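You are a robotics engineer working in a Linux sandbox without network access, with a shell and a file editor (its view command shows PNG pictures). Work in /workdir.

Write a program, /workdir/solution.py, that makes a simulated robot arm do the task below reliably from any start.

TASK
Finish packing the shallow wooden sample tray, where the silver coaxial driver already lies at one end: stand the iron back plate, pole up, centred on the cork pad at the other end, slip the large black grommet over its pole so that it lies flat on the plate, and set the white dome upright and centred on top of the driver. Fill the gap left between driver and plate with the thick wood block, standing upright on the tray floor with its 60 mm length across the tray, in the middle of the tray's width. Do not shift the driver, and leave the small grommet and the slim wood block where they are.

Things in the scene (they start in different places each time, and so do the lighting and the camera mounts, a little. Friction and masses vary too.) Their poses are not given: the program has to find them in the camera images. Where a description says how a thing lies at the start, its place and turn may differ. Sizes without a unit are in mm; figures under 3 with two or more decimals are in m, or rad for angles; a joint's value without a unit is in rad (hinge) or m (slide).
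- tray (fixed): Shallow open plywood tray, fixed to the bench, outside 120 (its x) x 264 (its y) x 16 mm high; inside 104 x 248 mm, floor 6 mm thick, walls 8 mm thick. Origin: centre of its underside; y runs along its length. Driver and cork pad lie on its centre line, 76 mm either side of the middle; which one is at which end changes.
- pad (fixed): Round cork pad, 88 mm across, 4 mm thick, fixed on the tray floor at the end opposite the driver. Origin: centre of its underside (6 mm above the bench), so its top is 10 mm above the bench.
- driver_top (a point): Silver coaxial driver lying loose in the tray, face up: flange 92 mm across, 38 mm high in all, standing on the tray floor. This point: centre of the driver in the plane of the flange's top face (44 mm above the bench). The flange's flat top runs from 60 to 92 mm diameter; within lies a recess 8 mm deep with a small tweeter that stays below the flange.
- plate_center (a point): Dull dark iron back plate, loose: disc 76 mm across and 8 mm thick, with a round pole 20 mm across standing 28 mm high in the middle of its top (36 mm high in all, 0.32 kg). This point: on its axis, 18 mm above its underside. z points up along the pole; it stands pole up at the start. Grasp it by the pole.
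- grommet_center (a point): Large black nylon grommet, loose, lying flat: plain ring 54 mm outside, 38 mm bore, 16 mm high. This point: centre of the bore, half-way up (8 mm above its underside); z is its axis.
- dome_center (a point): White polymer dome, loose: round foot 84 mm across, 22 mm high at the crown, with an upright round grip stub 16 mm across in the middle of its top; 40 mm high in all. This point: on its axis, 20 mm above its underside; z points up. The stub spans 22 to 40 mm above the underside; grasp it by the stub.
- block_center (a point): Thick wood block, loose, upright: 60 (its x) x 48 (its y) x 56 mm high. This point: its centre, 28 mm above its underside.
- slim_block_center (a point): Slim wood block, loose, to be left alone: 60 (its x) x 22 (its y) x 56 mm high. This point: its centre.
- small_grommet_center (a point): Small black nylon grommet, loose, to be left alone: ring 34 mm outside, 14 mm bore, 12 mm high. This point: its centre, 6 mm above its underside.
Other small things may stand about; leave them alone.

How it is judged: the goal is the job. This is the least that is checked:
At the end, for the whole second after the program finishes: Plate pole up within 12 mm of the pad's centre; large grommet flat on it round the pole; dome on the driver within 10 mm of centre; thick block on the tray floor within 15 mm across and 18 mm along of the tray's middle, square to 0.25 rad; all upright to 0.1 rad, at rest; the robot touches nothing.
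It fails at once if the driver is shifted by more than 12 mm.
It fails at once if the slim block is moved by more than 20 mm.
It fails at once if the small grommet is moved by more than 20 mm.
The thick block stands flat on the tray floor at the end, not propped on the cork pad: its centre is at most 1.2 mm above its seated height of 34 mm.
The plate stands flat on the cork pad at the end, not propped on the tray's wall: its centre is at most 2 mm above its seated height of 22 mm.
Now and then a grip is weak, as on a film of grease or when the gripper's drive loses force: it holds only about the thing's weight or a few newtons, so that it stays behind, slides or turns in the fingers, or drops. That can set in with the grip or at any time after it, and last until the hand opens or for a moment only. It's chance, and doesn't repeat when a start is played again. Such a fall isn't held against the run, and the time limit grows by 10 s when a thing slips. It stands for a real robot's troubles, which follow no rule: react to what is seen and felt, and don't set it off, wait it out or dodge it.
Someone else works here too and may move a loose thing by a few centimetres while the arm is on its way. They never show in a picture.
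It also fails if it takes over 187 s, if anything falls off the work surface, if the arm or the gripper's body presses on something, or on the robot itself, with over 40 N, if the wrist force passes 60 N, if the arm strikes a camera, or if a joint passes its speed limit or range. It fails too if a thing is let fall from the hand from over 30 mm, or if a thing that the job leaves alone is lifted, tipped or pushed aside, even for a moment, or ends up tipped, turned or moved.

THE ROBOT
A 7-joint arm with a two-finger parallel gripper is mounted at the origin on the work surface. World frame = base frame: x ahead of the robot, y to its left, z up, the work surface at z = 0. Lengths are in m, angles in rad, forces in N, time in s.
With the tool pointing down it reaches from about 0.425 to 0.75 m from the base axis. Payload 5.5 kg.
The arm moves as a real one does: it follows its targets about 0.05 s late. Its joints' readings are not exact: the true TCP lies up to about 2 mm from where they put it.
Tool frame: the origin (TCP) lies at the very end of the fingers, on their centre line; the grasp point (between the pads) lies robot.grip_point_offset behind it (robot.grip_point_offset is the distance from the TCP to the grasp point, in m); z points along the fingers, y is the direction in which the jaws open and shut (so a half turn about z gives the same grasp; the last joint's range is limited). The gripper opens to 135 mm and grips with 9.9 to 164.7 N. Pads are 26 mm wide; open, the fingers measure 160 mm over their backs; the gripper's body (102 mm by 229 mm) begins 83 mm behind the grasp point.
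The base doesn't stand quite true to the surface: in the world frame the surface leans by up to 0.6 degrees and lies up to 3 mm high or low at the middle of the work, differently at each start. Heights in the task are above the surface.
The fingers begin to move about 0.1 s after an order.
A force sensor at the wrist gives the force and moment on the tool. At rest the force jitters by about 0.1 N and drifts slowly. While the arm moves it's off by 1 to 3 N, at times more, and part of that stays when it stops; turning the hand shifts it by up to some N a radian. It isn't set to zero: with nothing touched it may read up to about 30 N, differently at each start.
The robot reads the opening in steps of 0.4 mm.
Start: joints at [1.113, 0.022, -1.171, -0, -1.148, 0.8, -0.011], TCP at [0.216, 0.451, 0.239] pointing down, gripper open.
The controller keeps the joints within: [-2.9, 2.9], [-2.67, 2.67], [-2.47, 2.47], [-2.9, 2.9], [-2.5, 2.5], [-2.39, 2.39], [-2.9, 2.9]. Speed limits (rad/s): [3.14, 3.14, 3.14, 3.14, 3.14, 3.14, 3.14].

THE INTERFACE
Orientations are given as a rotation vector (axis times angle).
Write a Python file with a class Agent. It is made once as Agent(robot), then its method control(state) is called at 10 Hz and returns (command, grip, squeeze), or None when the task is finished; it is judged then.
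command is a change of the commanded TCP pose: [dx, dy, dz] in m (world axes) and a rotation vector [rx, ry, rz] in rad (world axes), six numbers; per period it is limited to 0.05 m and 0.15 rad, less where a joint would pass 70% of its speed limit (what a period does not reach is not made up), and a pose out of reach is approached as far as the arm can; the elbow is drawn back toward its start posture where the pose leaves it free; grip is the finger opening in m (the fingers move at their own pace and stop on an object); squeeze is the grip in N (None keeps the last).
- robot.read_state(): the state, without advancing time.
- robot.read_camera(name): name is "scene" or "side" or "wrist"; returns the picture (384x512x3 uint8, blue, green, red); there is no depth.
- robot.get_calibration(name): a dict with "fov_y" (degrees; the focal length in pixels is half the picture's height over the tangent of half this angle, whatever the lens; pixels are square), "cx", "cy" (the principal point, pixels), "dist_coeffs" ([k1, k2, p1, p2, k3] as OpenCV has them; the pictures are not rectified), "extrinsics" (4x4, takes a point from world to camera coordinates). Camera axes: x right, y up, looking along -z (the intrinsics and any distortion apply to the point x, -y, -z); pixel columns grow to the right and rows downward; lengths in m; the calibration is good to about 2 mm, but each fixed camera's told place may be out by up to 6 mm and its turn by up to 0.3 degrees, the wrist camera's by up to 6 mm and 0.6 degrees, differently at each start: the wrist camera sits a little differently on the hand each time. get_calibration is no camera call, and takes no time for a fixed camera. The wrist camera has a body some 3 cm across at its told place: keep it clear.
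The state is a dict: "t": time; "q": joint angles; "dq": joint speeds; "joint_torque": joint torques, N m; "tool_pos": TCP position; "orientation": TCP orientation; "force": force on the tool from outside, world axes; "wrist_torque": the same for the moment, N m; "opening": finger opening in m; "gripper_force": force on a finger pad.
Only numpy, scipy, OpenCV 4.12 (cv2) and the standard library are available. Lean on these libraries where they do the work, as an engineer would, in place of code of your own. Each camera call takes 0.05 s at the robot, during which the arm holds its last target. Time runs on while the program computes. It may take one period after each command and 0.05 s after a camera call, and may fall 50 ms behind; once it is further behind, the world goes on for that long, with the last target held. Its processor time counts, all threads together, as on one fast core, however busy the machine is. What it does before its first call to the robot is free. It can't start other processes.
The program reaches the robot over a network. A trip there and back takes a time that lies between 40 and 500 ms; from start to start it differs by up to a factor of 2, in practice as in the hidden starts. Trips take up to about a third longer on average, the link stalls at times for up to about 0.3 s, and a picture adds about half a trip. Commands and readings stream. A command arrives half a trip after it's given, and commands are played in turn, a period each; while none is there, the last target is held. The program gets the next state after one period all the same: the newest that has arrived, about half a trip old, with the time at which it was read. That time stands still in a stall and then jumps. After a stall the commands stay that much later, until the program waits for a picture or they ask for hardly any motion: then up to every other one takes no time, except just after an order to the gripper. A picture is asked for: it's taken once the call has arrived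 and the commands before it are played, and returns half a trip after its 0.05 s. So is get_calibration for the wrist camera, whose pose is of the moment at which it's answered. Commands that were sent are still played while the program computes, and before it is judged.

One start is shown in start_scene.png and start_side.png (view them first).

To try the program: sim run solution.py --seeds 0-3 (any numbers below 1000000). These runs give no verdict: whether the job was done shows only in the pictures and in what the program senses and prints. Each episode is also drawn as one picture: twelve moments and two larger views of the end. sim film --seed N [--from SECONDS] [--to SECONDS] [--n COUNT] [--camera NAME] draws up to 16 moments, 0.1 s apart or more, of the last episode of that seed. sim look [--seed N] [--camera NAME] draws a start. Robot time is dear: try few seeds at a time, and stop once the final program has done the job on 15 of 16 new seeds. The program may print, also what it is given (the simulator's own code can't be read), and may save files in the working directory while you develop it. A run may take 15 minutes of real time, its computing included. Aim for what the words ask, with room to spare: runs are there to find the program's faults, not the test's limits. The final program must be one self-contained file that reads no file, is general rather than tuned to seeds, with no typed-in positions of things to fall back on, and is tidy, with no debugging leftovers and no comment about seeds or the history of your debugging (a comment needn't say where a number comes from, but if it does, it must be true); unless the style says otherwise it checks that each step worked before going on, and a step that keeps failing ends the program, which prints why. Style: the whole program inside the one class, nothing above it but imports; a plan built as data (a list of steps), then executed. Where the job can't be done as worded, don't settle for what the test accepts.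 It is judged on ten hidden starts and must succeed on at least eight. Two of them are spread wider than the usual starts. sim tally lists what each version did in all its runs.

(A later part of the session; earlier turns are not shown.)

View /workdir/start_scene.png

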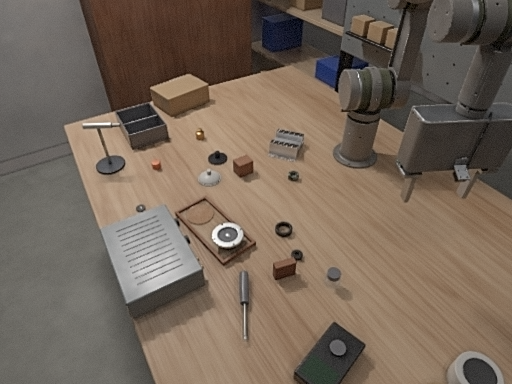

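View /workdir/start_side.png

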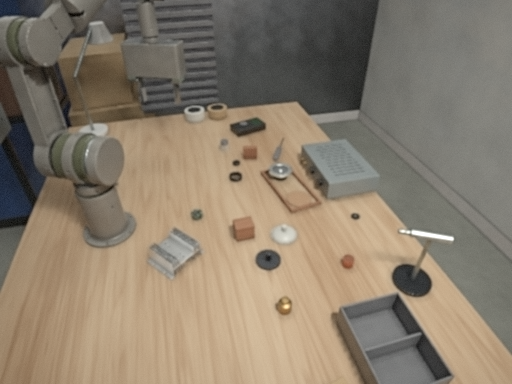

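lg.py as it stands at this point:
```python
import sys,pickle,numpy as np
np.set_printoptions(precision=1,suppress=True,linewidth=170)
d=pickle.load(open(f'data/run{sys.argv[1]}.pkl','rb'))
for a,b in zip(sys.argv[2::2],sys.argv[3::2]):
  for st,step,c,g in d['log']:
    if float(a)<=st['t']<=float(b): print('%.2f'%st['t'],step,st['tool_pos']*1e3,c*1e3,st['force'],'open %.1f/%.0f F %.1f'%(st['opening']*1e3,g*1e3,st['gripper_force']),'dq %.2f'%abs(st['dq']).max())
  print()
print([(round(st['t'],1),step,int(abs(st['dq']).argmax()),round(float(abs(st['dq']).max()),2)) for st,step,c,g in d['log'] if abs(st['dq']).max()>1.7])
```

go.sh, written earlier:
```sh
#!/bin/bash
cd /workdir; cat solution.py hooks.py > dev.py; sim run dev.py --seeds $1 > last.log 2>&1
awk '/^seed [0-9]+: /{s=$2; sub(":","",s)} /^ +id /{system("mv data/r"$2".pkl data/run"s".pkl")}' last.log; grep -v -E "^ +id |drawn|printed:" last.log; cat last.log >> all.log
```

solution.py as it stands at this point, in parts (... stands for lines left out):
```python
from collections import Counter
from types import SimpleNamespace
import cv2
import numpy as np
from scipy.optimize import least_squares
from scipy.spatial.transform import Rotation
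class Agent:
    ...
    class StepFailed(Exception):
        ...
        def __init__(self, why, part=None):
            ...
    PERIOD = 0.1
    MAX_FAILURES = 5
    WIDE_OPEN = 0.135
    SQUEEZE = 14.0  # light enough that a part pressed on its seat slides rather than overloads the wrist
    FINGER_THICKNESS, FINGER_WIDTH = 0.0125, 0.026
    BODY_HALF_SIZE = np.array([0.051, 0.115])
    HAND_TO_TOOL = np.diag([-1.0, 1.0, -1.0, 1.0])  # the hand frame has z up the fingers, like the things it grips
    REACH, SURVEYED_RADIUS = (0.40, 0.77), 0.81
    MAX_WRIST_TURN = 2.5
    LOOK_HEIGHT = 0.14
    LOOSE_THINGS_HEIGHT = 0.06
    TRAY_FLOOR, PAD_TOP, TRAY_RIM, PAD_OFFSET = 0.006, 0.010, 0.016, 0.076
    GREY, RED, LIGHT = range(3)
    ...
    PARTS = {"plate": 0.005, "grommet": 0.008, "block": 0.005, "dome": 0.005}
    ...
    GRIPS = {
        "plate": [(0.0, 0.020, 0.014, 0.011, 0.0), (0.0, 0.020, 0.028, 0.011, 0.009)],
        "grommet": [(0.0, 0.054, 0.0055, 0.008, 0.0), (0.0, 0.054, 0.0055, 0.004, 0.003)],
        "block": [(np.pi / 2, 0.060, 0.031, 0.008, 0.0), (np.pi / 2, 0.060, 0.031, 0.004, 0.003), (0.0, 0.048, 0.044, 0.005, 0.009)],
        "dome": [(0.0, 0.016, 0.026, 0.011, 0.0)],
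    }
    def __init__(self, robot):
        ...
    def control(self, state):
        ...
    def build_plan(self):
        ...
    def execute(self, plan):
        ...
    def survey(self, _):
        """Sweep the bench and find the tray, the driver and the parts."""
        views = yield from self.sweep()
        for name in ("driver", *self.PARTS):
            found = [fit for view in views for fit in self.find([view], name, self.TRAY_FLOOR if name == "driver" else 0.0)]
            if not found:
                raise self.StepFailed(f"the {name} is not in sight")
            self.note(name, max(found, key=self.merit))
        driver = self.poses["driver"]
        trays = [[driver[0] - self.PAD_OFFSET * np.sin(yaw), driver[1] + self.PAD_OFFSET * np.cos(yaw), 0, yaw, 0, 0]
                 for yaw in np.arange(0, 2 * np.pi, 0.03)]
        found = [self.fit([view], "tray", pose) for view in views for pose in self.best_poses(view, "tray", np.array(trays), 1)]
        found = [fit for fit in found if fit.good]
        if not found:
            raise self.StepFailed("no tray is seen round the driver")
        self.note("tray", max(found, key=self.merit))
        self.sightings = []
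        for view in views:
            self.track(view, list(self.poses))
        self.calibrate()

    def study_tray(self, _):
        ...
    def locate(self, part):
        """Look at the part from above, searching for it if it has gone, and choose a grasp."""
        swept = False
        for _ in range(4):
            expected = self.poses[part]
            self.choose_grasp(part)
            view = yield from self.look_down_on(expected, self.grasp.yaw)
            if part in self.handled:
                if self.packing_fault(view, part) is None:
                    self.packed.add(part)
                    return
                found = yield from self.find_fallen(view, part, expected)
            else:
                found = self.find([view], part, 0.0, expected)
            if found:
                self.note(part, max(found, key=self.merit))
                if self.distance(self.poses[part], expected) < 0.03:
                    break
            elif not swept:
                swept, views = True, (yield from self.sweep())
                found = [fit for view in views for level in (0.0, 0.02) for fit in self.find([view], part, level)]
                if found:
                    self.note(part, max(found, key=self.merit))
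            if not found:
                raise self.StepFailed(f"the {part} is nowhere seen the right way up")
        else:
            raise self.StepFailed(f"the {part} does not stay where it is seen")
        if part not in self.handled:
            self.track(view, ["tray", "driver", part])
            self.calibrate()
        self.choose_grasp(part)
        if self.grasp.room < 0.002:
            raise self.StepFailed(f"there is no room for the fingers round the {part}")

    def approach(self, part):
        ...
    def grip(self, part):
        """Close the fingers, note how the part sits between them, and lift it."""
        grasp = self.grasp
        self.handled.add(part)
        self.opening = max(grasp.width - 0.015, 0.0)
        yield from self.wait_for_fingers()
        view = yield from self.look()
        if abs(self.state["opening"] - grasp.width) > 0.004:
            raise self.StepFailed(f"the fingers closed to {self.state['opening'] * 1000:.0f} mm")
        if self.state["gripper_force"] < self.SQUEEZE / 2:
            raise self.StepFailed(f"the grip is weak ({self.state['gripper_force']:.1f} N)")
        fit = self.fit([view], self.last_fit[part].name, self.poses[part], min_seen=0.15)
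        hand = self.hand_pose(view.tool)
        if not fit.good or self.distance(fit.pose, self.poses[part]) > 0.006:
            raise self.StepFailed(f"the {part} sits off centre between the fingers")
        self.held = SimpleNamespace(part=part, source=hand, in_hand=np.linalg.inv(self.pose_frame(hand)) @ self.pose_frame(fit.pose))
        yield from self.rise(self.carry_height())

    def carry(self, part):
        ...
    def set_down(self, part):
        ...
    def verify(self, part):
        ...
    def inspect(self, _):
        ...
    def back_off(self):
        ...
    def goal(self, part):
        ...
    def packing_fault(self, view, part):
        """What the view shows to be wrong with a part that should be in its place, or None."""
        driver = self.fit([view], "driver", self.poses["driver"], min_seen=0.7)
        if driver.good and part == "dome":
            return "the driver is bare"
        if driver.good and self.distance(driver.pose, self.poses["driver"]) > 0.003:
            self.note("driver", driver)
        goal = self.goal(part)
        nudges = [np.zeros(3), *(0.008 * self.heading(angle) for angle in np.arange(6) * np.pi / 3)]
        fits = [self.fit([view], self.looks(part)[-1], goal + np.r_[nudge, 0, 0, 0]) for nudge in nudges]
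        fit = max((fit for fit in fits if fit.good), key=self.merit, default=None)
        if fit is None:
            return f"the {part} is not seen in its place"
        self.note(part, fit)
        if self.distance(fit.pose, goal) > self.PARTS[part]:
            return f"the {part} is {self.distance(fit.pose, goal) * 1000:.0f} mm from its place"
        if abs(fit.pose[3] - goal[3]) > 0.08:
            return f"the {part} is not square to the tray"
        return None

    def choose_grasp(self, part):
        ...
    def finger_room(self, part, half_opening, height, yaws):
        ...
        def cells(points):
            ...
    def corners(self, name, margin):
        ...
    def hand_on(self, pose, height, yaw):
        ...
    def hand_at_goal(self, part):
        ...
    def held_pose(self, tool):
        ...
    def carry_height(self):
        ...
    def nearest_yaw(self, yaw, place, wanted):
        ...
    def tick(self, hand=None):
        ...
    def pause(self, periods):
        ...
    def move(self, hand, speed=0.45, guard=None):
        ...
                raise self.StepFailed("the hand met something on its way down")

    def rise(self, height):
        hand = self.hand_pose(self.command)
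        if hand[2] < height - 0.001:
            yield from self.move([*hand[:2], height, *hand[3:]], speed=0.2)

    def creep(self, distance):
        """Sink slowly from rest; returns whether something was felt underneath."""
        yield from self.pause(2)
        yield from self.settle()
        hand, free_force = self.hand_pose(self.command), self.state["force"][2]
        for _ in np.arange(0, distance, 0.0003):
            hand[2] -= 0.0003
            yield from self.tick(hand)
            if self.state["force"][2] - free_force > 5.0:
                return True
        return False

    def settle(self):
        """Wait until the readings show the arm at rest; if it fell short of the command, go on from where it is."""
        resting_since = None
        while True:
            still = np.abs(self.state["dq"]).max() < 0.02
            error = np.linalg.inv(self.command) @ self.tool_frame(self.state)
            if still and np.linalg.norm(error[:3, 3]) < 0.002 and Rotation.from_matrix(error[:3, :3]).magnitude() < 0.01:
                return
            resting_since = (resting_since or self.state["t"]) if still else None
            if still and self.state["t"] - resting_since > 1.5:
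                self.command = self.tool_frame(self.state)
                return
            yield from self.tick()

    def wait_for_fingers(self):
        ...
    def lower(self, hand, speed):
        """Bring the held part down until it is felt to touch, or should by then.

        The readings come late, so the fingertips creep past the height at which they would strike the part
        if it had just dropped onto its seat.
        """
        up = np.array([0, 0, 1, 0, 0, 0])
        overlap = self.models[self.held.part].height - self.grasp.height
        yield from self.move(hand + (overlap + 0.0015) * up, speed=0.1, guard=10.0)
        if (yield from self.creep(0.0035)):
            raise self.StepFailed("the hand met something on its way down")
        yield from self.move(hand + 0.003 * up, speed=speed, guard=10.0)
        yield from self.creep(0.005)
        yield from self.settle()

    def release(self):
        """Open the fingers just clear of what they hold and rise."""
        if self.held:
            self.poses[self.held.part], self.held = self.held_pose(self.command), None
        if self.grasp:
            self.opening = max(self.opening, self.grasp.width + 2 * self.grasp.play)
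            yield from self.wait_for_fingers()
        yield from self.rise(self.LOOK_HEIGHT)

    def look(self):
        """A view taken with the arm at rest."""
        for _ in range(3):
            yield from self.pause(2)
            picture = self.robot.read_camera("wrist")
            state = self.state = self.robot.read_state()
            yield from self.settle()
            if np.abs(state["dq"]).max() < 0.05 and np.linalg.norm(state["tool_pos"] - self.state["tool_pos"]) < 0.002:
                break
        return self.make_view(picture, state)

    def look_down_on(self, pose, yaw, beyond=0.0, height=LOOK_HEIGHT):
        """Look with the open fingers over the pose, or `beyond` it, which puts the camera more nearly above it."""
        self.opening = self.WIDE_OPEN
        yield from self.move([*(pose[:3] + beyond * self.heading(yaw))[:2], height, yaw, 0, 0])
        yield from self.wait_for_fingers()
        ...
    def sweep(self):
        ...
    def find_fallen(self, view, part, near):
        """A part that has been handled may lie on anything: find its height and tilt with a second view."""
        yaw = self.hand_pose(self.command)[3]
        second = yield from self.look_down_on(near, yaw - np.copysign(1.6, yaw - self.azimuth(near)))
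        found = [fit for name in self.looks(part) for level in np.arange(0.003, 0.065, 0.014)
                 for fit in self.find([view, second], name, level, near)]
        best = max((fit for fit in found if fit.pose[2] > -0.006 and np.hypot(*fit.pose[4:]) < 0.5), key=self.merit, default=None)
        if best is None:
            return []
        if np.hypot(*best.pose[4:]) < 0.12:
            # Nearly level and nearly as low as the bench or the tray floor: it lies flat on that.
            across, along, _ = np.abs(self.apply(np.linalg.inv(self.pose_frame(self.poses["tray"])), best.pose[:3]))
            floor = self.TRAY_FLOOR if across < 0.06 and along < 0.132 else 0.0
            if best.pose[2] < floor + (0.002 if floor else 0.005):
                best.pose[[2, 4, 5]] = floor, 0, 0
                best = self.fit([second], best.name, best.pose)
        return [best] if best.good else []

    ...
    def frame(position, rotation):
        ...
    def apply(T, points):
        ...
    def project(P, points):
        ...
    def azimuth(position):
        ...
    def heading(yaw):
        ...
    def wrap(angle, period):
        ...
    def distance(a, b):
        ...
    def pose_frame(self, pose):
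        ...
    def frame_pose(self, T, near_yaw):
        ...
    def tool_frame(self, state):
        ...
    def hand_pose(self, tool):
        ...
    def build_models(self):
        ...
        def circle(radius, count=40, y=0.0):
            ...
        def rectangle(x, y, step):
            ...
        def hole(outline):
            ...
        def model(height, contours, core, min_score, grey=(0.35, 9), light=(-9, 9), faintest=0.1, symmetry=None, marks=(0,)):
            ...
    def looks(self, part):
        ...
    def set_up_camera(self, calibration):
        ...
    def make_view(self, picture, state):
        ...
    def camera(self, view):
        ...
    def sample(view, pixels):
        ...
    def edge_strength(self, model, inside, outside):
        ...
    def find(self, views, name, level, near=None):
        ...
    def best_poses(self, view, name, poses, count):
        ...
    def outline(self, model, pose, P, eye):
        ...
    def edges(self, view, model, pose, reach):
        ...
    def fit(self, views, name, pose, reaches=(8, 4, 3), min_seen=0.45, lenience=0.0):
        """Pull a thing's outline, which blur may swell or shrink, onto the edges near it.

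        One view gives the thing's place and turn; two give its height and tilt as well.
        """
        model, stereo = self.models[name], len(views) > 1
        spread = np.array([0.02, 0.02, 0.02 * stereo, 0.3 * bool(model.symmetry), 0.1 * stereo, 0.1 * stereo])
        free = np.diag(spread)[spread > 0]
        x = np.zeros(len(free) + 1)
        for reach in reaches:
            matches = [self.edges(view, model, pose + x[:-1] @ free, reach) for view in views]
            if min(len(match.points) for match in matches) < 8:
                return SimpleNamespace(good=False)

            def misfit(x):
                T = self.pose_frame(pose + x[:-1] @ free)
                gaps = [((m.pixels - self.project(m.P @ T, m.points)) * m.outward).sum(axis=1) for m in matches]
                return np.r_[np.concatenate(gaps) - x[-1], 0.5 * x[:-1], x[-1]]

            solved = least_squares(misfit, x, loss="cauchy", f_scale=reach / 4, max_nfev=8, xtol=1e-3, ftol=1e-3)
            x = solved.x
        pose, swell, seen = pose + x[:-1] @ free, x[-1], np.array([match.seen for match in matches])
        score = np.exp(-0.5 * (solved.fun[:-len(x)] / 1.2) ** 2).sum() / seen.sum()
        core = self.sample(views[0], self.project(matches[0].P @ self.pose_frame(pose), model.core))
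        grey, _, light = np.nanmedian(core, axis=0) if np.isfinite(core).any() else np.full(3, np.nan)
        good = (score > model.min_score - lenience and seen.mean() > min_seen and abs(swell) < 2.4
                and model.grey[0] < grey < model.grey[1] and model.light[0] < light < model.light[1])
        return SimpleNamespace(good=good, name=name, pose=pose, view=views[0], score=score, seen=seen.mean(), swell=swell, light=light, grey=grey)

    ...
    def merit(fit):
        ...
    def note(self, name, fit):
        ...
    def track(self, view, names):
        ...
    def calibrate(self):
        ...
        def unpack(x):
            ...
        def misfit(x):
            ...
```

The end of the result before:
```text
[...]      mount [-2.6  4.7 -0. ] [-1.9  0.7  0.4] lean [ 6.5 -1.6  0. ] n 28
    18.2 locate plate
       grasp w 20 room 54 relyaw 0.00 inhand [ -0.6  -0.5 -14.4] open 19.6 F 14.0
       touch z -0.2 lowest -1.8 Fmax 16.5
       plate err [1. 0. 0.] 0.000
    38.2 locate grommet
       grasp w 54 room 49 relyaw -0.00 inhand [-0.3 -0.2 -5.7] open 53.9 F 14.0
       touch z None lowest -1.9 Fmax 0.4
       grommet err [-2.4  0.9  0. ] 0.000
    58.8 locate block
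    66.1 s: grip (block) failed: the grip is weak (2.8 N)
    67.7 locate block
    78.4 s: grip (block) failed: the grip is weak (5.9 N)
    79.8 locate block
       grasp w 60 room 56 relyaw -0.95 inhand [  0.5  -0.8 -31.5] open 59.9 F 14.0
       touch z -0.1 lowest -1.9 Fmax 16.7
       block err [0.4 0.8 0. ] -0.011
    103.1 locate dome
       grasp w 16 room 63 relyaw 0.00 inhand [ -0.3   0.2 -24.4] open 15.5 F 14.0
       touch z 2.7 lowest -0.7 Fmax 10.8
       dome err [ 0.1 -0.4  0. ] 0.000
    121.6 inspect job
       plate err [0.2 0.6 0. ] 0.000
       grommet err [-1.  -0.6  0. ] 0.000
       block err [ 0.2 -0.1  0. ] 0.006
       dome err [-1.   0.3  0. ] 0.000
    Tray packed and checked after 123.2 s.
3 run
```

```bash
cd /workdir; python3 show.py 3 "[10,11,12,13,14,15,16,17,18,19,20,21,22,23,24,25]"; python3 lg.py 3 26.5 37.5 | awk 'NR%2'; python3 lg.py 5 76.5 78.6  115 119.5
```

View /workdir/m0.png

```text
26.59 grip plate [ 491.9 -361.7   11. ] [ 491.7 -362.1   14.7] [ 3.7 -0.2 -0. ] open 19.6/5 F 14.0 dq 0.00
26.87 grip plate [ 492.3 -362.    11. ] [ 491.7 -362.2   40.1] [ 3.2 -0.   0.6] open 19.6/5 F 14.0 dq 0.00
27.07 grip plate [ 492.3 -362.1   14.1] [ 491.8 -362.4   70.7] [ 5.  -1.8 -4.7] open 19.6/5 F 14.0 dq 0.15
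27.25 grip plate [ 491.5 -361.4   42. ] [ 491.8 -362.4   85.6] [ 3.6  0.7 -3.5] open 19.6/5 F 14.0 dq 0.25
27.46 carry plate [ 492.5 -362.2   75.9] [ 497.2 -355.8   85.6] [ 4.2 -0.1 -2.5] open 19.6/5 F 14.0 dq 0.18
27.67 carry plate [ 492.7 -361.8   86.3] [ 511.5 -337.4   85.7] [ 3.4 -1.  -2.8] open 19.6/5 F 14.0 dq 0.03
27.86 carry plate [ 499.6 -352.3   87. ] [ 531.5 -309.    85.8] [ 3.6 -0.8 -2.5] open 19.6/5 F 14.0 dq 0.17
28.07 carry plate [ 516.8 -329.9   89.7] [ 553.9 -272.6   85.9] [ 4.2 -0.8 -2.1] open 19.6/5 F 14.0 dq 0.27
28.25 carry plate [ 535.6 -300.7   88.4] [ 575.6 -230.6   86.1] [ 4.  -1.2 -3.7] open 19.6/5 F 14.0 dq 0.33
28.46 carry plate [ 558.9 -261.3   88.3] [ 594.4 -186.    86.3] [ 3.8  0.3 -2.9] open 19.6/5 F 14.0 dq 0.38
28.64 carry plate [ 578.3 -222.3   88.5] [ 609.  -142.4   86.5] [ 4.2 -0.2 -2.9] open 19.6/5 F 14.0 dq 0.39
28.84 carry plate [ 596.4 -177.8   88.7] [ 619.1 -103.8   86.7] [ 3.6 -0.7 -3.1] open 19.6/5 F 14.0 dq 0.38
29.05 carry plate [ 610.7 -133.2   89. ] [625.1 -74.2  86.9] [ 3.9 -0.1 -2.7] open 19.6/5 F 14.0 dq 0.34
29.23 carry plate [ 619.1 -101.5   88.6] [627.8 -57.6  86.9] [ 3.7  0.3 -3. ] open 19.6/5 F 14.0 dq 0.28
29.47 carry plate [626.  -68.1  87.7] [628.1 -55.3  86.9] [ 3.8  0.3 -2.8] open 19.6/5 F 14.0 dq 0.16
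30.10 carry plate [628.3 -54.6  87.5] [627.8 -57.6  86.9] [ 3.8 -0.1 -2.2] open 19.6/5 F 14.0 dq 0.00
30.40 carry plate [628.3 -54.6  87.5] [625.1 -74.2  86.9] [ 3.8 -0.1 -2. ] open 19.6/5 F 14.0 dq 0.00
30.59 carry plate [628.1 -56.9  87.5] [ 619.1 -103.8   86.7] [ 4.   0.3 -2.2] open 19.6/5 F 14.0 dq 0.09
30.79 carry plate [625.8 -78.2  87.5] [ 609.  -142.3   86.5] [ 3.9  0.5 -1.9] open 19.6/5 F 14.0 dq 0.23
30.99 carry plate [ 617.8 -111.7   86.2] [ 594.4 -185.8   86.3] [ 4.2  0.3 -2.4] open 19.6/5 F 14.0 dq 0.31
31.19 carry plate [ 605.9 -151.9   86.4] [ 575.6 -230.4   86.1] [ 3.4  0.6 -1.9] open 19.6/5 F 14.0 dq 0.36
31.39 carry plate [ 591.  -194.    86.2] [ 553.9 -272.4   85.9] [ 4.   0.2 -2.4] open 19.6/5 F 14.0 dq 0.39
31.55 carry plate [ 575.9 -229.1   86. ] [ 531.6 -308.7   85.8] [ 4.  -0.1 -2.5] open 19.6/5 F 14.0 dq 0.39
31.79 carry plate [ 549.6 -279.1   85.8] [ 511.7 -337.1   85.7] [ 3.4 -0.6 -2.8] open 19.6/5 F 14.0 dq 0.36
31.93 carry plate [ 533.9 -304.7   85.7] [ 497.4 -355.5   85.6] [ 3.6 -1.1 -3.4] open 19.6/5 F 14.0 dq 0.33
32.15 carry plate [ 512.3 -335.8   85.7] [ 492.  -362.1   85.6] [ 3.  -1.1 -2.5] open 19.6/5 F 14.0 dq 0.24
32.38 carry plate [ 496.4 -356.4   86. ] [ 492.  -362.1   77.6] [ 3.  -1.  -2.5] open 19.6/5 F 14.0 dq 0.11
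32.57 carry plate [ 492.1 -361.9   85.9] [ 491.9 -362.    60. ] [ 3.3 -1.  -1.8] open 19.6/5 F 14.0 dq 0.03
32.77 carry plate [ 491.  -361.1   78.5] [ 491.9 -361.9   42.5] [ 3.9 -0.3 -1.6] open 19.6/5 F 14.0 dq 0.12
32.94 carry plate [ 492.2 -361.9   65.4] [ 491.9 -361.8   34.5] [ 4.3 -1.2 -1.9] open 19.6/5 F 14.0 dq 0.14
33.12 carry plate [ 491.9 -361.7   47.4] [ 491.9 -361.8   34.5] [ 3.3 -0.1 -2. ] open 19.6/5 F 14.0 dq 0.12
33.36 carry plate [ 491.8 -361.7   35.2] [ 491.9 -361.8   34.5] [ 3.8 -0.7 -2.9] open 19.6/5 F 14.0 dq 0.01
33.56 carry plate [ 491.9 -361.7   35. ] [ 491.9 -361.8   33.9] [ 3.7 -0.6 -2.3] open 19.6/5 F 14.0 dq 0.00
33.79 carry plate [ 491.9 -361.7   34.9] [ 491.9 -361.8   33.3] [ 3.7 -0.5 -2.6] open 19.6/5 F 14.0 dq 0.00
33.92 carry plate [ 491.9 -361.8   34.7] [ 491.9 -361.8   32.7] [ 3.7 -0.5 -2.5] open 19.6/5 F 14.0 dq 0.00
34.18 carry plate [ 492.2 -361.9   34. ] [ 491.9 -361.8   32.1] [ 3.9 -0.4 -2.3] open 19.6/5 F 14.0 dq 0.01
34.39 carry plate [ 492.  -361.8   33.4] [ 491.9 -361.8   31.5] [ 3.5 -0.3 -2.2] open 19.6/5 F 14.0 dq 0.01
34.59 carry plate [ 492.2 -361.9   32.6] [ 491.9 -361.8   30.9] [ 3.9 -0.1 -2.5] open 19.6/5 F 14.0 dq 0.01
34.76 carry plate [ 491.7 -361.6   31.8] [ 491.9 -361.8   30.6] [ 4.  -0.2 -2.6] open 19.6/5 F 14.0 dq 0.01
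34.97 carry plate [ 491.7 -361.6   31.3] [ 491.9 -361.8   29.8] [ 4.  -0.2 -2.6] open 19.6/5 F 14.0 dq 0.00
35.16 carry plate [ 492.  -361.8   31.2] [ 491.9 -361.8   28.6] [ 3.8 -0.2 -2.4] open 19.6/5 F 14.0 dq 0.00
35.37 carry plate [ 492.2 -362.    30.7] [ 491.9 -361.8   27.1] [ 4.3 -0.4 -2.1] open 19.6/5 F 14.0 dq 0.01
35.57 carry plate [ 491.9 -361.7   28.8] [ 491.9 -361.8   25.3] [ 3.9 -0.2 -2.1] open 19.6/5 F 14.0 dq 0.01
35.79 carry plate [ 491.9 -361.8   27.2] [ 491.9 -361.8   23.4] [ 4.5 -0.4 -2.2] open 19.6/5 F 14.0 dq 0.01
35.96 carry plate [ 491.9 -361.9   25.8] [ 491.9 -361.8   21.5] [ 3.8 -0.2 -2.1] open 19.6/5 F 14.0 dq 0.01
36.19 carry plate [ 491.8 -361.8   23.6] [ 491.9 -361.8   19.6] [ 3.6 -0.1 -2.3] open 19.6/5 F 14.0 dq 0.01
36.36 carry plate [ 491.8 -361.8   22. ] [ 491.9 -361.8   17.8] [ 3.5 -0.1 -2.4] open 19.6/5 F 14.0 dq 0.01
36.58 carry plate [ 491.8 -361.8   19.9] [ 491.9 -361.8   16.3] [ 3.6 -0.1 -2.2] open 19.6/5 F 14.0 dq 0.01
36.78 carry plate [ 491.9 -361.9   18.7] [ 491.9 -361.7   15.1] [1.9 0.6 7.9] open 19.6/5 F 14.0 dq 0.00
36.95 carry plate [ 491.9 -361.9   18.6] [ 491.9 -361.7   15.1] [-0.1  2.3 19.1] open 19.6/42 F 14.0 dq 0.00
37.15 carry plate [ 491.9 -361.9   18.5] [ 491.9 -361.7   15.1] [-1.1  3.4 27.1] open 19.6/42 F 14.0 dq 0.00
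37.39 carry plate [ 492.1 -362.    15.8] [ 491.9 -361.7   15.1] [ 3.9 -0.3  0.5] open 40.3/42 F 0.0 dq 0.00

76.58 approach block [424.1 -45.2  44.3] [423.8 -45.6  29.5] [ 1.2 -9.1 -1.7] open 76.2/76 F 0.0 dq 0.08
76.60 approach block [424.1 -45.2  43.2] [423.8 -45.6  28.7] [ 1.6 -9.4 -1.7] open 76.2/76 F 0.0 dq 0.07
76.70 grip block [424.1 -45.1  38.9] [423.8 -45.6  28.7] [ 1.6 -9.9 -2. ] open 76.2/45 F 0.0 dq 0.07
76.83 grip block [424.1 -44.9  34.2] [423.8 -45.6  28.7] [ 1.6 -8.9 -2.2] open 76.2/45 F 0.0 dq 0.05
76.97 grip block [424.  -44.8  30.6] [423.8 -45.6  28.7] [ 1.8 -9.3 -1.9] open 76.2/45 F 0.0 dq 0.03
77.07 grip block [424.  -44.8  29.4] [423.8 -45.6  28.7] [ 1.8 -9.3 -1.9] open 76.2/45 F 0.0 dq 0.01
77.17 grip block [424.1 -44.8  29.2] [423.8 -45.6  28.7] [ 1.5 -9.4 -2. ] open 75.8/45 F 0.0 dq 0.02
77.28 grip block [424.1 -44.8  29.2] [423.8 -45.6  28.7] [ 0.1 -9.9 -1.8] open 60.3/45 F 0.0 dq 0.00
77.36 grip block [424.1 -44.8  29.2] [423.8 -45.6  28.7] [ 1.4 -9.4 -1.8] open 59.9/45 F 14.0 dq 0.00
77.42 grip block [424.1 -44.8  29.2] [423.8 -45.6  28.7] [ 1.3 -9.5 -1.9] open 59.9/45 F 14.0 dq 0.00
77.51 grip block [424.1 -44.8  29.2] [423.8 -45.6  28.7] [ 1.4 -9.6 -2. ] open 59.9/45 F 7.9 dq 0.00
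77.61 grip block [424.3 -44.8  29.2] [423.8 -45.6  28.7] [ 1.3 -9.4 -2.4] open 59.9/45 F 5.9 dq 0.01
77.76 grip block [424.7 -44.9  29.3] [423.8 -45.6  28.7] [ 1.3 -9.2 -2.4] open 59.9/45 F 5.9 dq 0.00
77.86 grip block [424.7 -45.5  29.3] [423.8 -45.6  28.7] [ 1.5 -9.7 -2.3] open 59.9/45 F 5.9 dq 0.01
78.44 grip block [424.5 -45.7  28.9] [423.8 -45.6  28.7] [ 1.4 -9.3 -2. ] open 59.9/76 F 5.9 dq 0.00
78.51 grip block [424.5 -45.7  28.9] [423.8 -45.6  28.7] [ 1.3 -9.3 -2.1] open 59.9/76 F 5.9 dq 0.00

115.05 set_down dome [564.1  73.5  98.1] [565.   74.2  82.3] [ 1.9 -9.4 -2.4] open 15.5/1 F 14.0 dq 0.07
115.22 set_down dome [563.3  73.4  91. ] [565.   74.2  82.3] [ 2.1 -9.4 -1.2] open 15.5/1 F 14.0 dq 0.08
115.32 set_down dome [564.9  73.6  86.9] [565.   74.2  82.3] [ 2.2 -9.5 -2.7] open 15.5/1 F 14.0 dq 0.06
115.42 set_down dome [565.3  73.6  83.7] [565.   74.2  82.3] [ 2.5 -9.3 -3.1] open 15.5/1 F 14.0 dq 0.02
115.53 set_down dome [565.1  73.6  82.5] [565.   74.2  82.3] [ 2.1 -9.5 -2.7] open 15.5/1 F 14.0 dq 0.01
115.65 set_down dome [565.1  73.6  81.7] [565.   74.2  82. ] [ 2.1 -9.2 -2.9] open 15.5/1 F 14.0 dq 0.01
115.73 set_down dome [565.1  73.6  81.4] [565.   74.2  81.7] [ 2.2 -9.2 -2.6] open 15.5/1 F 14.0 dq 0.01
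115.83 set_down dome [565.1  73.6  81.1] [565.   74.2  81.4] [ 2.1 -9.3 -2.6] open 15.5/1 F 14.0 dq 0.00
115.92 set_down dome [565.2  73.6  81. ] [565.   74.2  81.1] [ 2.2 -9.2 -2.5] open 15.5/1 F 14.0 dq 0.00
116.03 set_down dome [565.4  73.6  80.9] [565.   74.2  80.8] [ 2.  -9.2 -2.5] open 15.5/1 F 14.0 dq 0.00
116.13 set_down dome [565.2  73.6  80.5] [565.   74.2  80.5] [ 2.2 -9.2 -2.8] open 15.5/1 F 14.0 dq 0.01
116.25 set_down dome [564.8  73.5  80. ] [565.1  74.2  80.2] [ 2.  -9.3 -2.6] open 15.5/1 F 14.0 dq 0.01
116.35 set_down dome [564.7  73.5  79.8] [565.1  74.2  79.9] [ 2.2 -9.2 -2.5] open 15.5/1 F 14.0 dq 0.00
116.44 set_down dome [564.6  73.5  79.6] [565.1  74.2  79.6] [ 2.2 -9.2 -2.6] open 15.5/1 F 14.0 dq 0.00
116.55 set_down dome [565.1  73.6  79.3] [565.1  74.2  79.3] [ 2.4 -9.4 -2.4] open 15.5/1 F 14.0 dq 0.01
116.62 set_down dome [565.   73.6  78.9] [565.1  74.2  79. ] [ 2.  -9.6 -2.7] open 15.5/1 F 14.0 dq 0.01
116.69 set_down dome [564.9  73.6  78.6] [565.1  74.2  78.7] [ 1.6 -9.3 -2.1] open 15.5/1 F 14.0 dq 0.01
116.83 set_down dome [564.8  73.5  77.9] [565.1  74.2  77.3] [ 2.3 -9.4 -2.7] open 15.5/1 F 14.0 dq 0.01
116.95 set_down dome [564.7  73.5  77.6] [565.1  74.2  74.3] [ 1.8 -9.3 -2.6] open 15.5/1 F 14.0 dq 0.03
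117.03 set_down dome [565.2  73.6  77.5] [565.1  74.2  71.2] [ 2.2 -9.4 -2.6] open 15.5/1 F 14.0 dq 0.00
117.13 set_down dome [565.2  73.6  77.5] [565.1  74.2  69.8] [ 2.  -9.5 -2.5] open 15.5/1 F 14.0 dq 0.00
117.24 set_down dome [564.9  73.6  76.5] [565.1  74.2  69.8] [ 2.  -9.1 -2.7] open 15.5/1 F 14.0 dq 0.04
117.29 set_down dome [565.3  73.6  75.6] [565.1  74.2  69.8] [ 2.3 -9.1 -1.7] open 15.5/1 F 14.0 dq 0.05
117.39 set_down dome [565.2  73.6  72.2] [565.1  74.2  69.8] [ 1.8 -9.1 -2.7] open 15.5/1 F 14.0 dq 0.05
117.53 set_down dome [565.1  73.6  69.6] [565.1  74.2  69.8] [ -2.3 -10.7  17.3] open 15.5/1 F 14.0 dq 0.00
117.65 set_down dome [565.1  73.6  69.6] [565.1  74.2  69.5] [ -3.1 -10.6  18.5] open 15.5/1 F 14.0 dq 0.00
117.74 set_down dome [565.1  73.6  69.6] [565.1  74.3  69.2] [ -3.1 -10.6  18.5] open 15.5/1 F 14.0 dq 0.00
117.83 set_down dome [565.1  73.6  69.6] [565.1  74.3  68.9] [ -3.1 -10.7  18.4] open 15.5/1 F 14.0 dq 0.00
117.92 set_down dome [565.1  73.6  69.6] [565.1  74.3  68.6] [ -3.1 -10.7  18.4] open 15.5/1 F 14.0 dq 0.00
118.03 set_down dome [565.1  73.6  69.6] [565.1  74.3  68.3] [ -3.2 -10.7  18.5] open 15.5/1 F 14.0 dq 0.00
118.05 set_down dome [565.1  73.6  69.6] [565.1  74.3  68. ] [ -3.2 -10.6  18.3] open 15.5/1 F 14.0 dq 0.00
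118.15 set_down dome [565.2  73.6  69.5] [565.1  74.3  67.7] [ -5.6 -10.9  28.1] open 15.5/1 F 14.1 dq 0.00
118.32 set_down dome [565.2  73.6  69.5] [565.1  74.3  67.7] [ -5.7 -11.   27.9] open 15.5/38 F 14.1 dq 0.00
118.35 set_down dome [565.2  73.6  69.5] [565.1  74.3  67.7] [ -5.8 -11.   28. ] open 15.5/38 F 14.1 dq 0.00
118.54 set_down dome [565.3  73.6  69.1] [565.1  74.3  67.7] [ -3.2 -10.8  28.1] open 15.5/38 F 14.0 dq 0.01
118.64 set_down dome [565.5  73.6  68.8] [565.1  74.3  67.7] [ -3.9 -10.8  27.9] open 15.5/38 F 14.1 dq 0.01
118.74 set_down dome [565.7  73.7  67.5] [565.1  74.3  67.7] [ 1.5 -9.6 -3.2] open 21.1/38 F 0.0 dq 0.04
118.84 set_down dome [565.3  73.6  66.3] [565.1  74.3  67.7] [ 1.7 -9.4 -2.2] open 35.1/38 F 0.0 dq 0.01
118.94 set_down dome [565.1  73.6  66.2] [565.1  74.3  67.7] [ 1.9 -9.6 -2.1] open 37.7/38 F 0.0 dq 0.00
119.03 set_down dome [565.1  73.6  66.2] [565.1  74.2  71.6] [ 1.9 -9.5 -1.9] open 38.1/38 F 0.0 dq 0.00
119.13 set_down dome [565.1  73.6  66.1] [565.   74.2  81.8] [ 1.8 -9.5 -1.9] open 38.1/38 F 0.0 dq 0.00
119.25 set_down dome [565.1  73.6  66.1] [565.   74.2  95.6] [ 1.9 -9.5 -2. ] open 38.1/38 F 0.0 dq 0.00
119.35 set_down dome [565.1  73.6  66.1] [564.9  74.2 110.6] [ 2.  -9.4 -1.9] open 38.1/38 F 0.0 dq 0.00
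119.42 set_down dome [565.1  73.6  66.2] [564.9  74.2 124.4] [ 0.3 -9.6 -3.6] open 38.1/38 F 0.0 dq 0.03

[(104.1, 'locate dome', 6, 1.75), (104.3, 'locate dome', 6, 1.79), (104.4, 'locate dome', 6, 1.79)]
```

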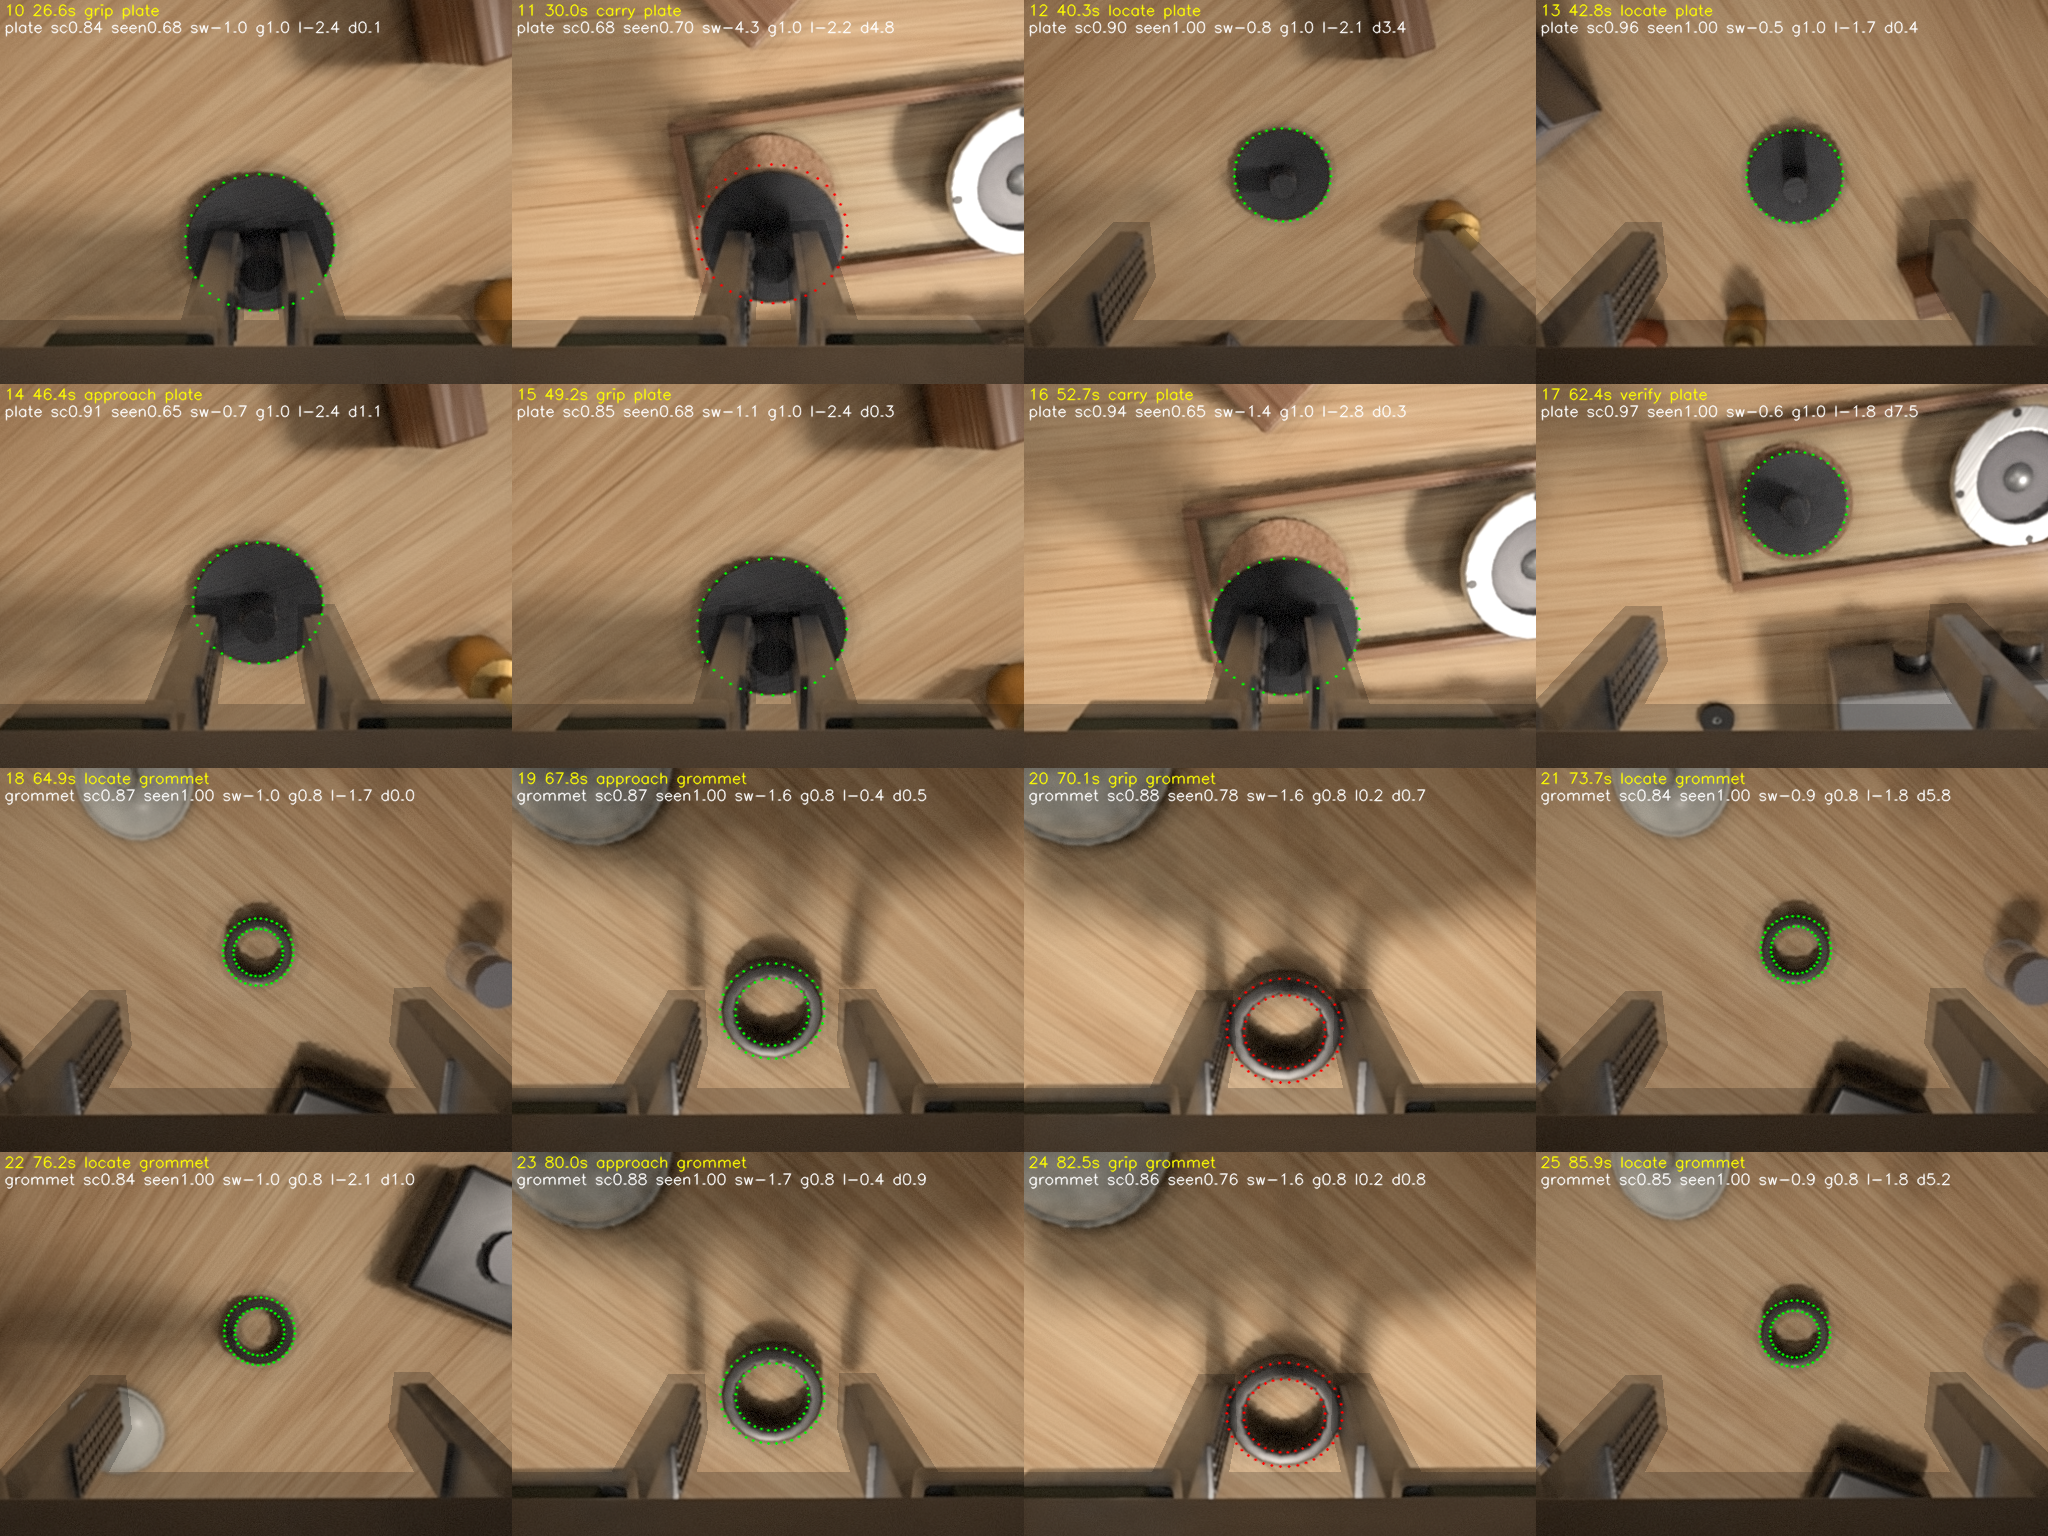

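```bash
cd /workdir; python3 - <<'E'
s=open('solution.py').read()
def rep(a,b):
    global s
    assert s.count(a)==1,(s.count(a),a)
    s=s.replace(a,b)
def between(a,b,new):
    global s
    i=s.index(a); j=s.index(b,i); s=s[:i]+new+s[j:]
between('        self.opening = max(grasp.width - 0.015','        fit = self.fit([view], self.last_fit[part].name, self.poses[part], min_seen=0.15)','''        for _ in range(3):
            self.opening = max(grasp.width - 0.015, 0.0)
            yield from self.wait_for_fingers()
            view = yield from self.look()
            if abs(self.state["opening"] - grasp.width) > 0.004:
                raise self.StepFailed(f"the fingers closed to {self.state['opening'] * 1000:.0f} mm")
            if self.state["gripper_force"] > 0.7 * self.SQUEEZE:
                break
            print(f"{self.state['t']:.1f} s: weak grip on the {part} ({self.state['gripper_force']:.1f} N), gripping again")
            self.opening = grasp.width + 2 * grasp.play
            yield from self.wait_for_fingers()
        else:
            raise self.StepFailed("the grip stays weak")
''')
between('    def creep(','    def settle(','''    def creep(self, distance, free_force):
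        """Sink slowly; returns whether something was felt underneath."""
        hand = self.hand_pose(self.command)
        for _ in np.arange(0, distance, 0.0003):
            if self.state["force"][2] - free_force > 5.0:
                return True
            hand[2] -= 0.0003
            yield from self.tick(hand)
        return False

''')
between('        if (yield from self.creep(0.0035))','    def release(','''        yield from self.settle()
        free_force = self.state["force"][2]
        if (yield from self.creep(0.0035, free_force)):
            raise self.StepFailed("the hand met something on its way down")
        yield from self.move(hand + 0.004 * up, speed=speed, guard=10.0)
        yield from self.creep(0.0065, free_force)
        yield from self.settle()

''')
between('        good = (score >','    def note(','''        good = score > model.min_score - lenience and seen.mean() > min_seen and abs(swell) < 2.4 and model.grey[0] < grey < model.grey[1]
        # A highlight can make a dark thing look light, so lightness only ranks the fits.
        merit = score * np.sqrt(seen.mean()) - 0.05 * abs(swell) - 0.2 * (not model.light[0] < light < model.light[1])
        return SimpleNamespace(good=good, merit=merit, name=name, pose=pose, view=views[0], score=score, seen=seen.mean(), swell=swell, light=light, grey=grey)

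    @staticmethod
    def best(fits):
        """The best of the good fits, or None."""
        return max((fit for fit in fits if fit.good), key=lambda fit: fit.merit, default=None)

''')
rep('''            found = [fit for view in views for fit in self.find([view], name, self.TRAY_FLOOR if name == "driver" else 0.0)]
''','''            level = self.TRAY_FLOOR if name == "driver" else 0.0
            found = self.best(fit for view in views for fit in self.find([view], name, level))
''')
rep('self.note(name, max(found, key=self.merit))','self.note(name, found)')
rep('''        found = [self.fit([view], "tray", pose) for view in views for pose in self.best_poses(view, "tray", np.array(trays), 1)]
        found = [fit for fit in found if fit.good]
''','''        found = self.best(self.fit([view], "tray", pose) for view in views for pose in self.best_poses(view, "tray", trays, 1))
''')
rep('''        trays = [[driver[0] - self.PAD_OFFSET * np.sin(yaw), driver[1] + self.PAD_OFFSET * np.cos(yaw), 0, yaw, 0, 0]
                 for yaw in np.arange(0, 2 * np.pi, 0.03)]''','''        trays = np.array([[*driver[:2] + self.PAD_OFFSET * self.heading(yaw + np.pi / 2)[:2], 0, yaw, 0, 0]
                          for yaw in np.arange(0, 2 * np.pi, 0.03)])''')
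rep('self.note("tray", max(found, key=self.merit))','self.note("tray", found)')
between('                found = self.find([view], part, 0.0, expected)','        else:\n            raise self.StepFailed(f"the {part} does not stay','''                found = self.best(self.find([view], part, 0.0, expected))
            if not found and not swept:
                swept, views = True, (yield from self.sweep())
                found, expected = self.best(fit for view in views for level in (0.0, 0.02) for fit in self.find([view], part, level)), None
            if not found:
                raise self.StepFailed(f"the {part} is nowhere seen the right way up")
            self.note(part, found)
            if expected is not None and self.distance(found.pose, expected) < 0.03:
                break
''')
rep('''        fits = [self.fit([view], self.looks(part)[-1], goal + np.r_[nudge, 0, 0, 0]) for nudge in nudges]
        fit = max((fit for fit in fits if fit.good), key=self.merit, default=None)
''','''        fit = self.best(self.fit([view], self.looks(part)[-1], goal + np.r_[nudge, 0, 0, 0]) for nudge in nudges)
''')
rep('''        best = max((fit for fit in found if fit.pose[2] > -0.006 and np.hypot(*fit.pose[4:]) < 0.5), key=self.merit, default=None)
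        if best is None:
            return []
        if np.hypot''','''        best = self.best(fit for fit in found if fit.pose[2] > -0.006 and np.hypot(*fit.pose[4:]) < 0.5)
        if best and np.hypot''')
rep('''                best = self.fit([second], best.name, best.pose)
        return [best] if best.good else []''','''                best = self.best([self.fit([second], best.name, best.pose)])
        return best''')
open('solution.py','w').write(s)
E
./go.sh 6-9
```

```text
seed 6: ran (94.76 s, 1.61 s of it while the program computed)
  peaks (forces smoothed over 0.04 s; joint_speed as a share of its limit): {'wrist_N': 16.8, 'joint_speed': 0.47}
     mount [-3.  -1.7  4.1] [1.1 2.7 7. ] lean [ 3.5 -0.4  0. ] n 26
    17.1 locate plate
       grasp w 20 room 48 relyaw 0.00 inhand [ -0.4  -0.4 -14.4] open 19.6 F 14.0
       touch z None lowest -2.1 Fmax 2.9
       plate err [-0.  -0.1  0. ] 0.000
    37.4 locate grommet
       grasp w 54 room 14 relyaw 0.60 inhand [-0.8 -0.3 -5.8] open 53.2 F 14.0
       touch z -1.2 lowest -2.5 Fmax 8.6
       grommet err [-1.8 -0.4  0. ] 0.000
    54.5 locate block
       grasp w 60 room 45 relyaw -1.20 inhand [  0.8  -1.4 -31.4] open 59.9 F 14.0
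       touch z -0.7 lowest -2.2 Fmax 14.4
       block err [-0.6  0.8  0. ] 0.007
    72.0 locate dome
       grasp w 16 room 64 relyaw 0.00 inhand [ -0.1  -0.1 -26.5] open 15.5 F 14.0
       touch z 0.2 lowest -1.8 Fmax 17.3
       dome err [-1.1  0.4  0. ] 0.000
    91.7 inspect job
       plate err [-0.2 -0.2  0. ] 0.000
       grommet err [0.4 1.  0. ] 0.000
       block err [-0.4  0.7  0. ] -0.007
       dome err [-0.6  0.1  0. ] 0.000
    Tray packed and checked after 93.1 s.
seed 7: ran (133.18 s, 1.93 s of it while the program computed)
  peaks (forces smoothed over 0.04 s; joint_speed as a share of its limit): {'wrist_N': 20.75, 'joint_speed': 0.5}
     mount [0.7 1.3 4. ] [ 8.2 -2.5 10.6] lean [0.9 4.2 0. ] n 25
    18.2 locate plate
    27.1 s: grip (plate) failed: the plate has left the fingers
    28.2 locate plate
       grasp w 20 room 70 relyaw 0.00 inhand [ -0.4  -0.7 -14.4] open 19.6 F 14.0
       touch z 2.5 lowest 0.5 Fmax 22.2
       plate err [1.5 0.3 0. ] 0.000
    51.1 locate grommet
       grasp w 54 room 38 relyaw 0.00 inhand [ 0.  -0.9 -4.1] open 53.2 F 14.0
       touch z -1.7 lowest -1.8 Fmax 15.8
       grommet err [1.8 5.5 0. ] 0.000
    69.5 locate block
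       grasp w 60 room 65 relyaw -1.41 inhand [  1.2  -0.7 -29.2] open 59.9 F 14.0
       touch z 1.8 lowest -0.0 Fmax 16.7
       block err [-0.4 -1.4  0. ] -0.022
    90.3 locate dome
       grasp w 16 room 92 relyaw -0.00 inhand [ -0.1   0.1 -26. ] open 15.5 F 14.0
       touch z 2.1 lowest 0.2 Fmax 14.8
       dome err [0.8 0.7 0. ] 0.000
    107.8 inspect job
    109.4 s: inspect (plate) failed: the plate is 8 mm from its place
    109.4 locate plate
       grasp w 20 room 14 relyaw -1.20 inhand [  0.4  -0.5 -28.2] open 19.2 F 14.0
       touch z 1.6 lowest -0.1 Fmax 16.8
       plate err [ 0.7 -0.6  0. ] 0.000
    129.8 inspect job
       plate err [ 0.6 -0.3  0. ] 0.000
       grommet err [ 1.1 -1.5  0. ] 0.000
       block err [1.  1.6 0. ] -0.011
       dome err [0.4 1.  0. ] 0.000
    Tray packed and checked after 131.5 s.
seed 8: ran (93.19 s, 1.44 s of it while the program computed)
  peaks (forces smoothed over 0.04 s; joint_speed as a share of its limit): {'wrist_N': 17.0, 'joint_speed': 0.59}; upsets: ['plate was moved 16 mm at 17.8 s']
    /workdir/dev.py:806: RuntimeWarning: overflow encountered in scalar multiply
      if a.__name__ == 'grip': print('   grasp w %.0f room %.0f relyaw %.2f inhand' % (s.grasp.width * 1e3, s.grasp.room * 1e3, s.grasp.yaw - s.azimuth(s.poses[p])), s.held.in_hand[:3, 3] * 1e3, 'open %.1f F %.1f' % (s.state['opening'] * 1e3, s.state['gripper_force']))
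     mount [ 1.1 -1.6  1.2] [-0.2 -2.3 -1.7] lean [-6.2  1.8  0. ] n 30
    16.6 locate plate
       grasp w 20 room inf relyaw 0.00 inhand [ -0.7  -0.3 -14.4] open 19.6 F 14.0
       touch z -2.0 lowest -2.0 Fmax 3.2
       plate err [-0.1  0.5  0. ] 0.000
    35.8 locate grommet
    43.0 s: weak grip on the grommet (7.0 N), gripping again
       grasp w 54 room 83 relyaw 0.00 inhand [ 0.5 -0.3 -5.7] open 52.4 F 14.0
       touch z None lowest -2.1 Fmax 0.3
       grommet err [-0.7 -0.2  0. ] 0.000
    56.4 locate block
       grasp w 60 room 18 relyaw -1.38 inhand [  0.9  -0.8 -31.5] open 59.9 F 14.0
       touch z 2.0 lowest 0.5 Fmax 18.1
       block err [ 0.1 -0.5  0. ] -0.021
    74.0 locate dome
       grasp w 16 room inf relyaw 0.00 inhand [ -0.3   0.2 -26.3] open 15.5 F 14.0
       touch z 1.9 lowest 0.3 Fmax 15.1
       dome err [-0.4  0.1  0. ] 0.000
    90.2 inspect job
       plate err [0.2 1.4 0. ] 0.000
       grommet err [-0.5 -0.9  0. ] 0.000
       block err [0.8 0.2 0. ] -0.001
       dome err [-0.4  0.8  0. ] 0.000
    Tray packed and checked after 91.5 s.
seed 9: ran (132.96 s, 1.4 s of it while the program computed)
  peaks (forces smoothed over 0.04 s; joint_speed as a share of its limit): {'wrist_N': 30.68, 'joint_speed': 0.45}; upsets: ['plate was moved 22 mm at 18.0 s']
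     mount [-3.  -0.2  6.4] [-3.5 -2.9  4.7] lean [0.9 3.4 0. ] n 24
    16.9 locate plate
    24.8 s: grip (plate) failed: the plate has left the fingers
    26.1 locate plate
       grasp w 20 room 23 relyaw -0.00 inhand [ -0.3  -0.7 -14.4] open 19.6 F 14.0
       touch z 0.0 lowest -1.6 Fmax 15.5
       plate err [ 0.6 -0.6  0. ] 0.000
    47.2 locate grommet
       grasp w 54 room 73 relyaw -0.00 inhand [-0.2 -0.5 -6.6] open 53.2 F 14.0
       touch z None lowest -2.2 Fmax 0.8
       grommet err [-0.9 -0.3  0. ] 0.000
    66.0 locate block
       grasp w 60 room 60 relyaw -1.28 inhand [  1.7  -1.  -31.5] open 59.9 F 14.0
       touch z -0.2 lowest -2.3 Fmax 23.5
       block err [-0.   1.3  0. ] -0.002
    85.5 locate dome
       grasp w 16 room 114 relyaw -0.00 inhand [  0.1  -0.2 -24.2] open 15.5 F 18.1
    98.5 s: carry (dome) failed: the dome has slipped in the fingers
    104.2 s: while putting it back: the hand met something on its way down
    105.8 locate dome
       grasp w 16 room 114 relyaw -0.00 inhand [  1.3   0.1 -26. ] open 15.5 F 14.0
       touch z None lowest 2.6 Fmax 0.5
       dome err [-1.4 -0.4  0. ] 0.000
    127.7 inspect job
       plate err [-0.1 -0.3  0. ] 0.000
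       grommet err [-1.2 -0.2  0. ] 0.000
       block err [0.5 2.5 0. ] -0.008
       dome err [-1.2 -0.8  0. ] 0.000
    Tray packed and checked after 131.4 s.
4 run
```

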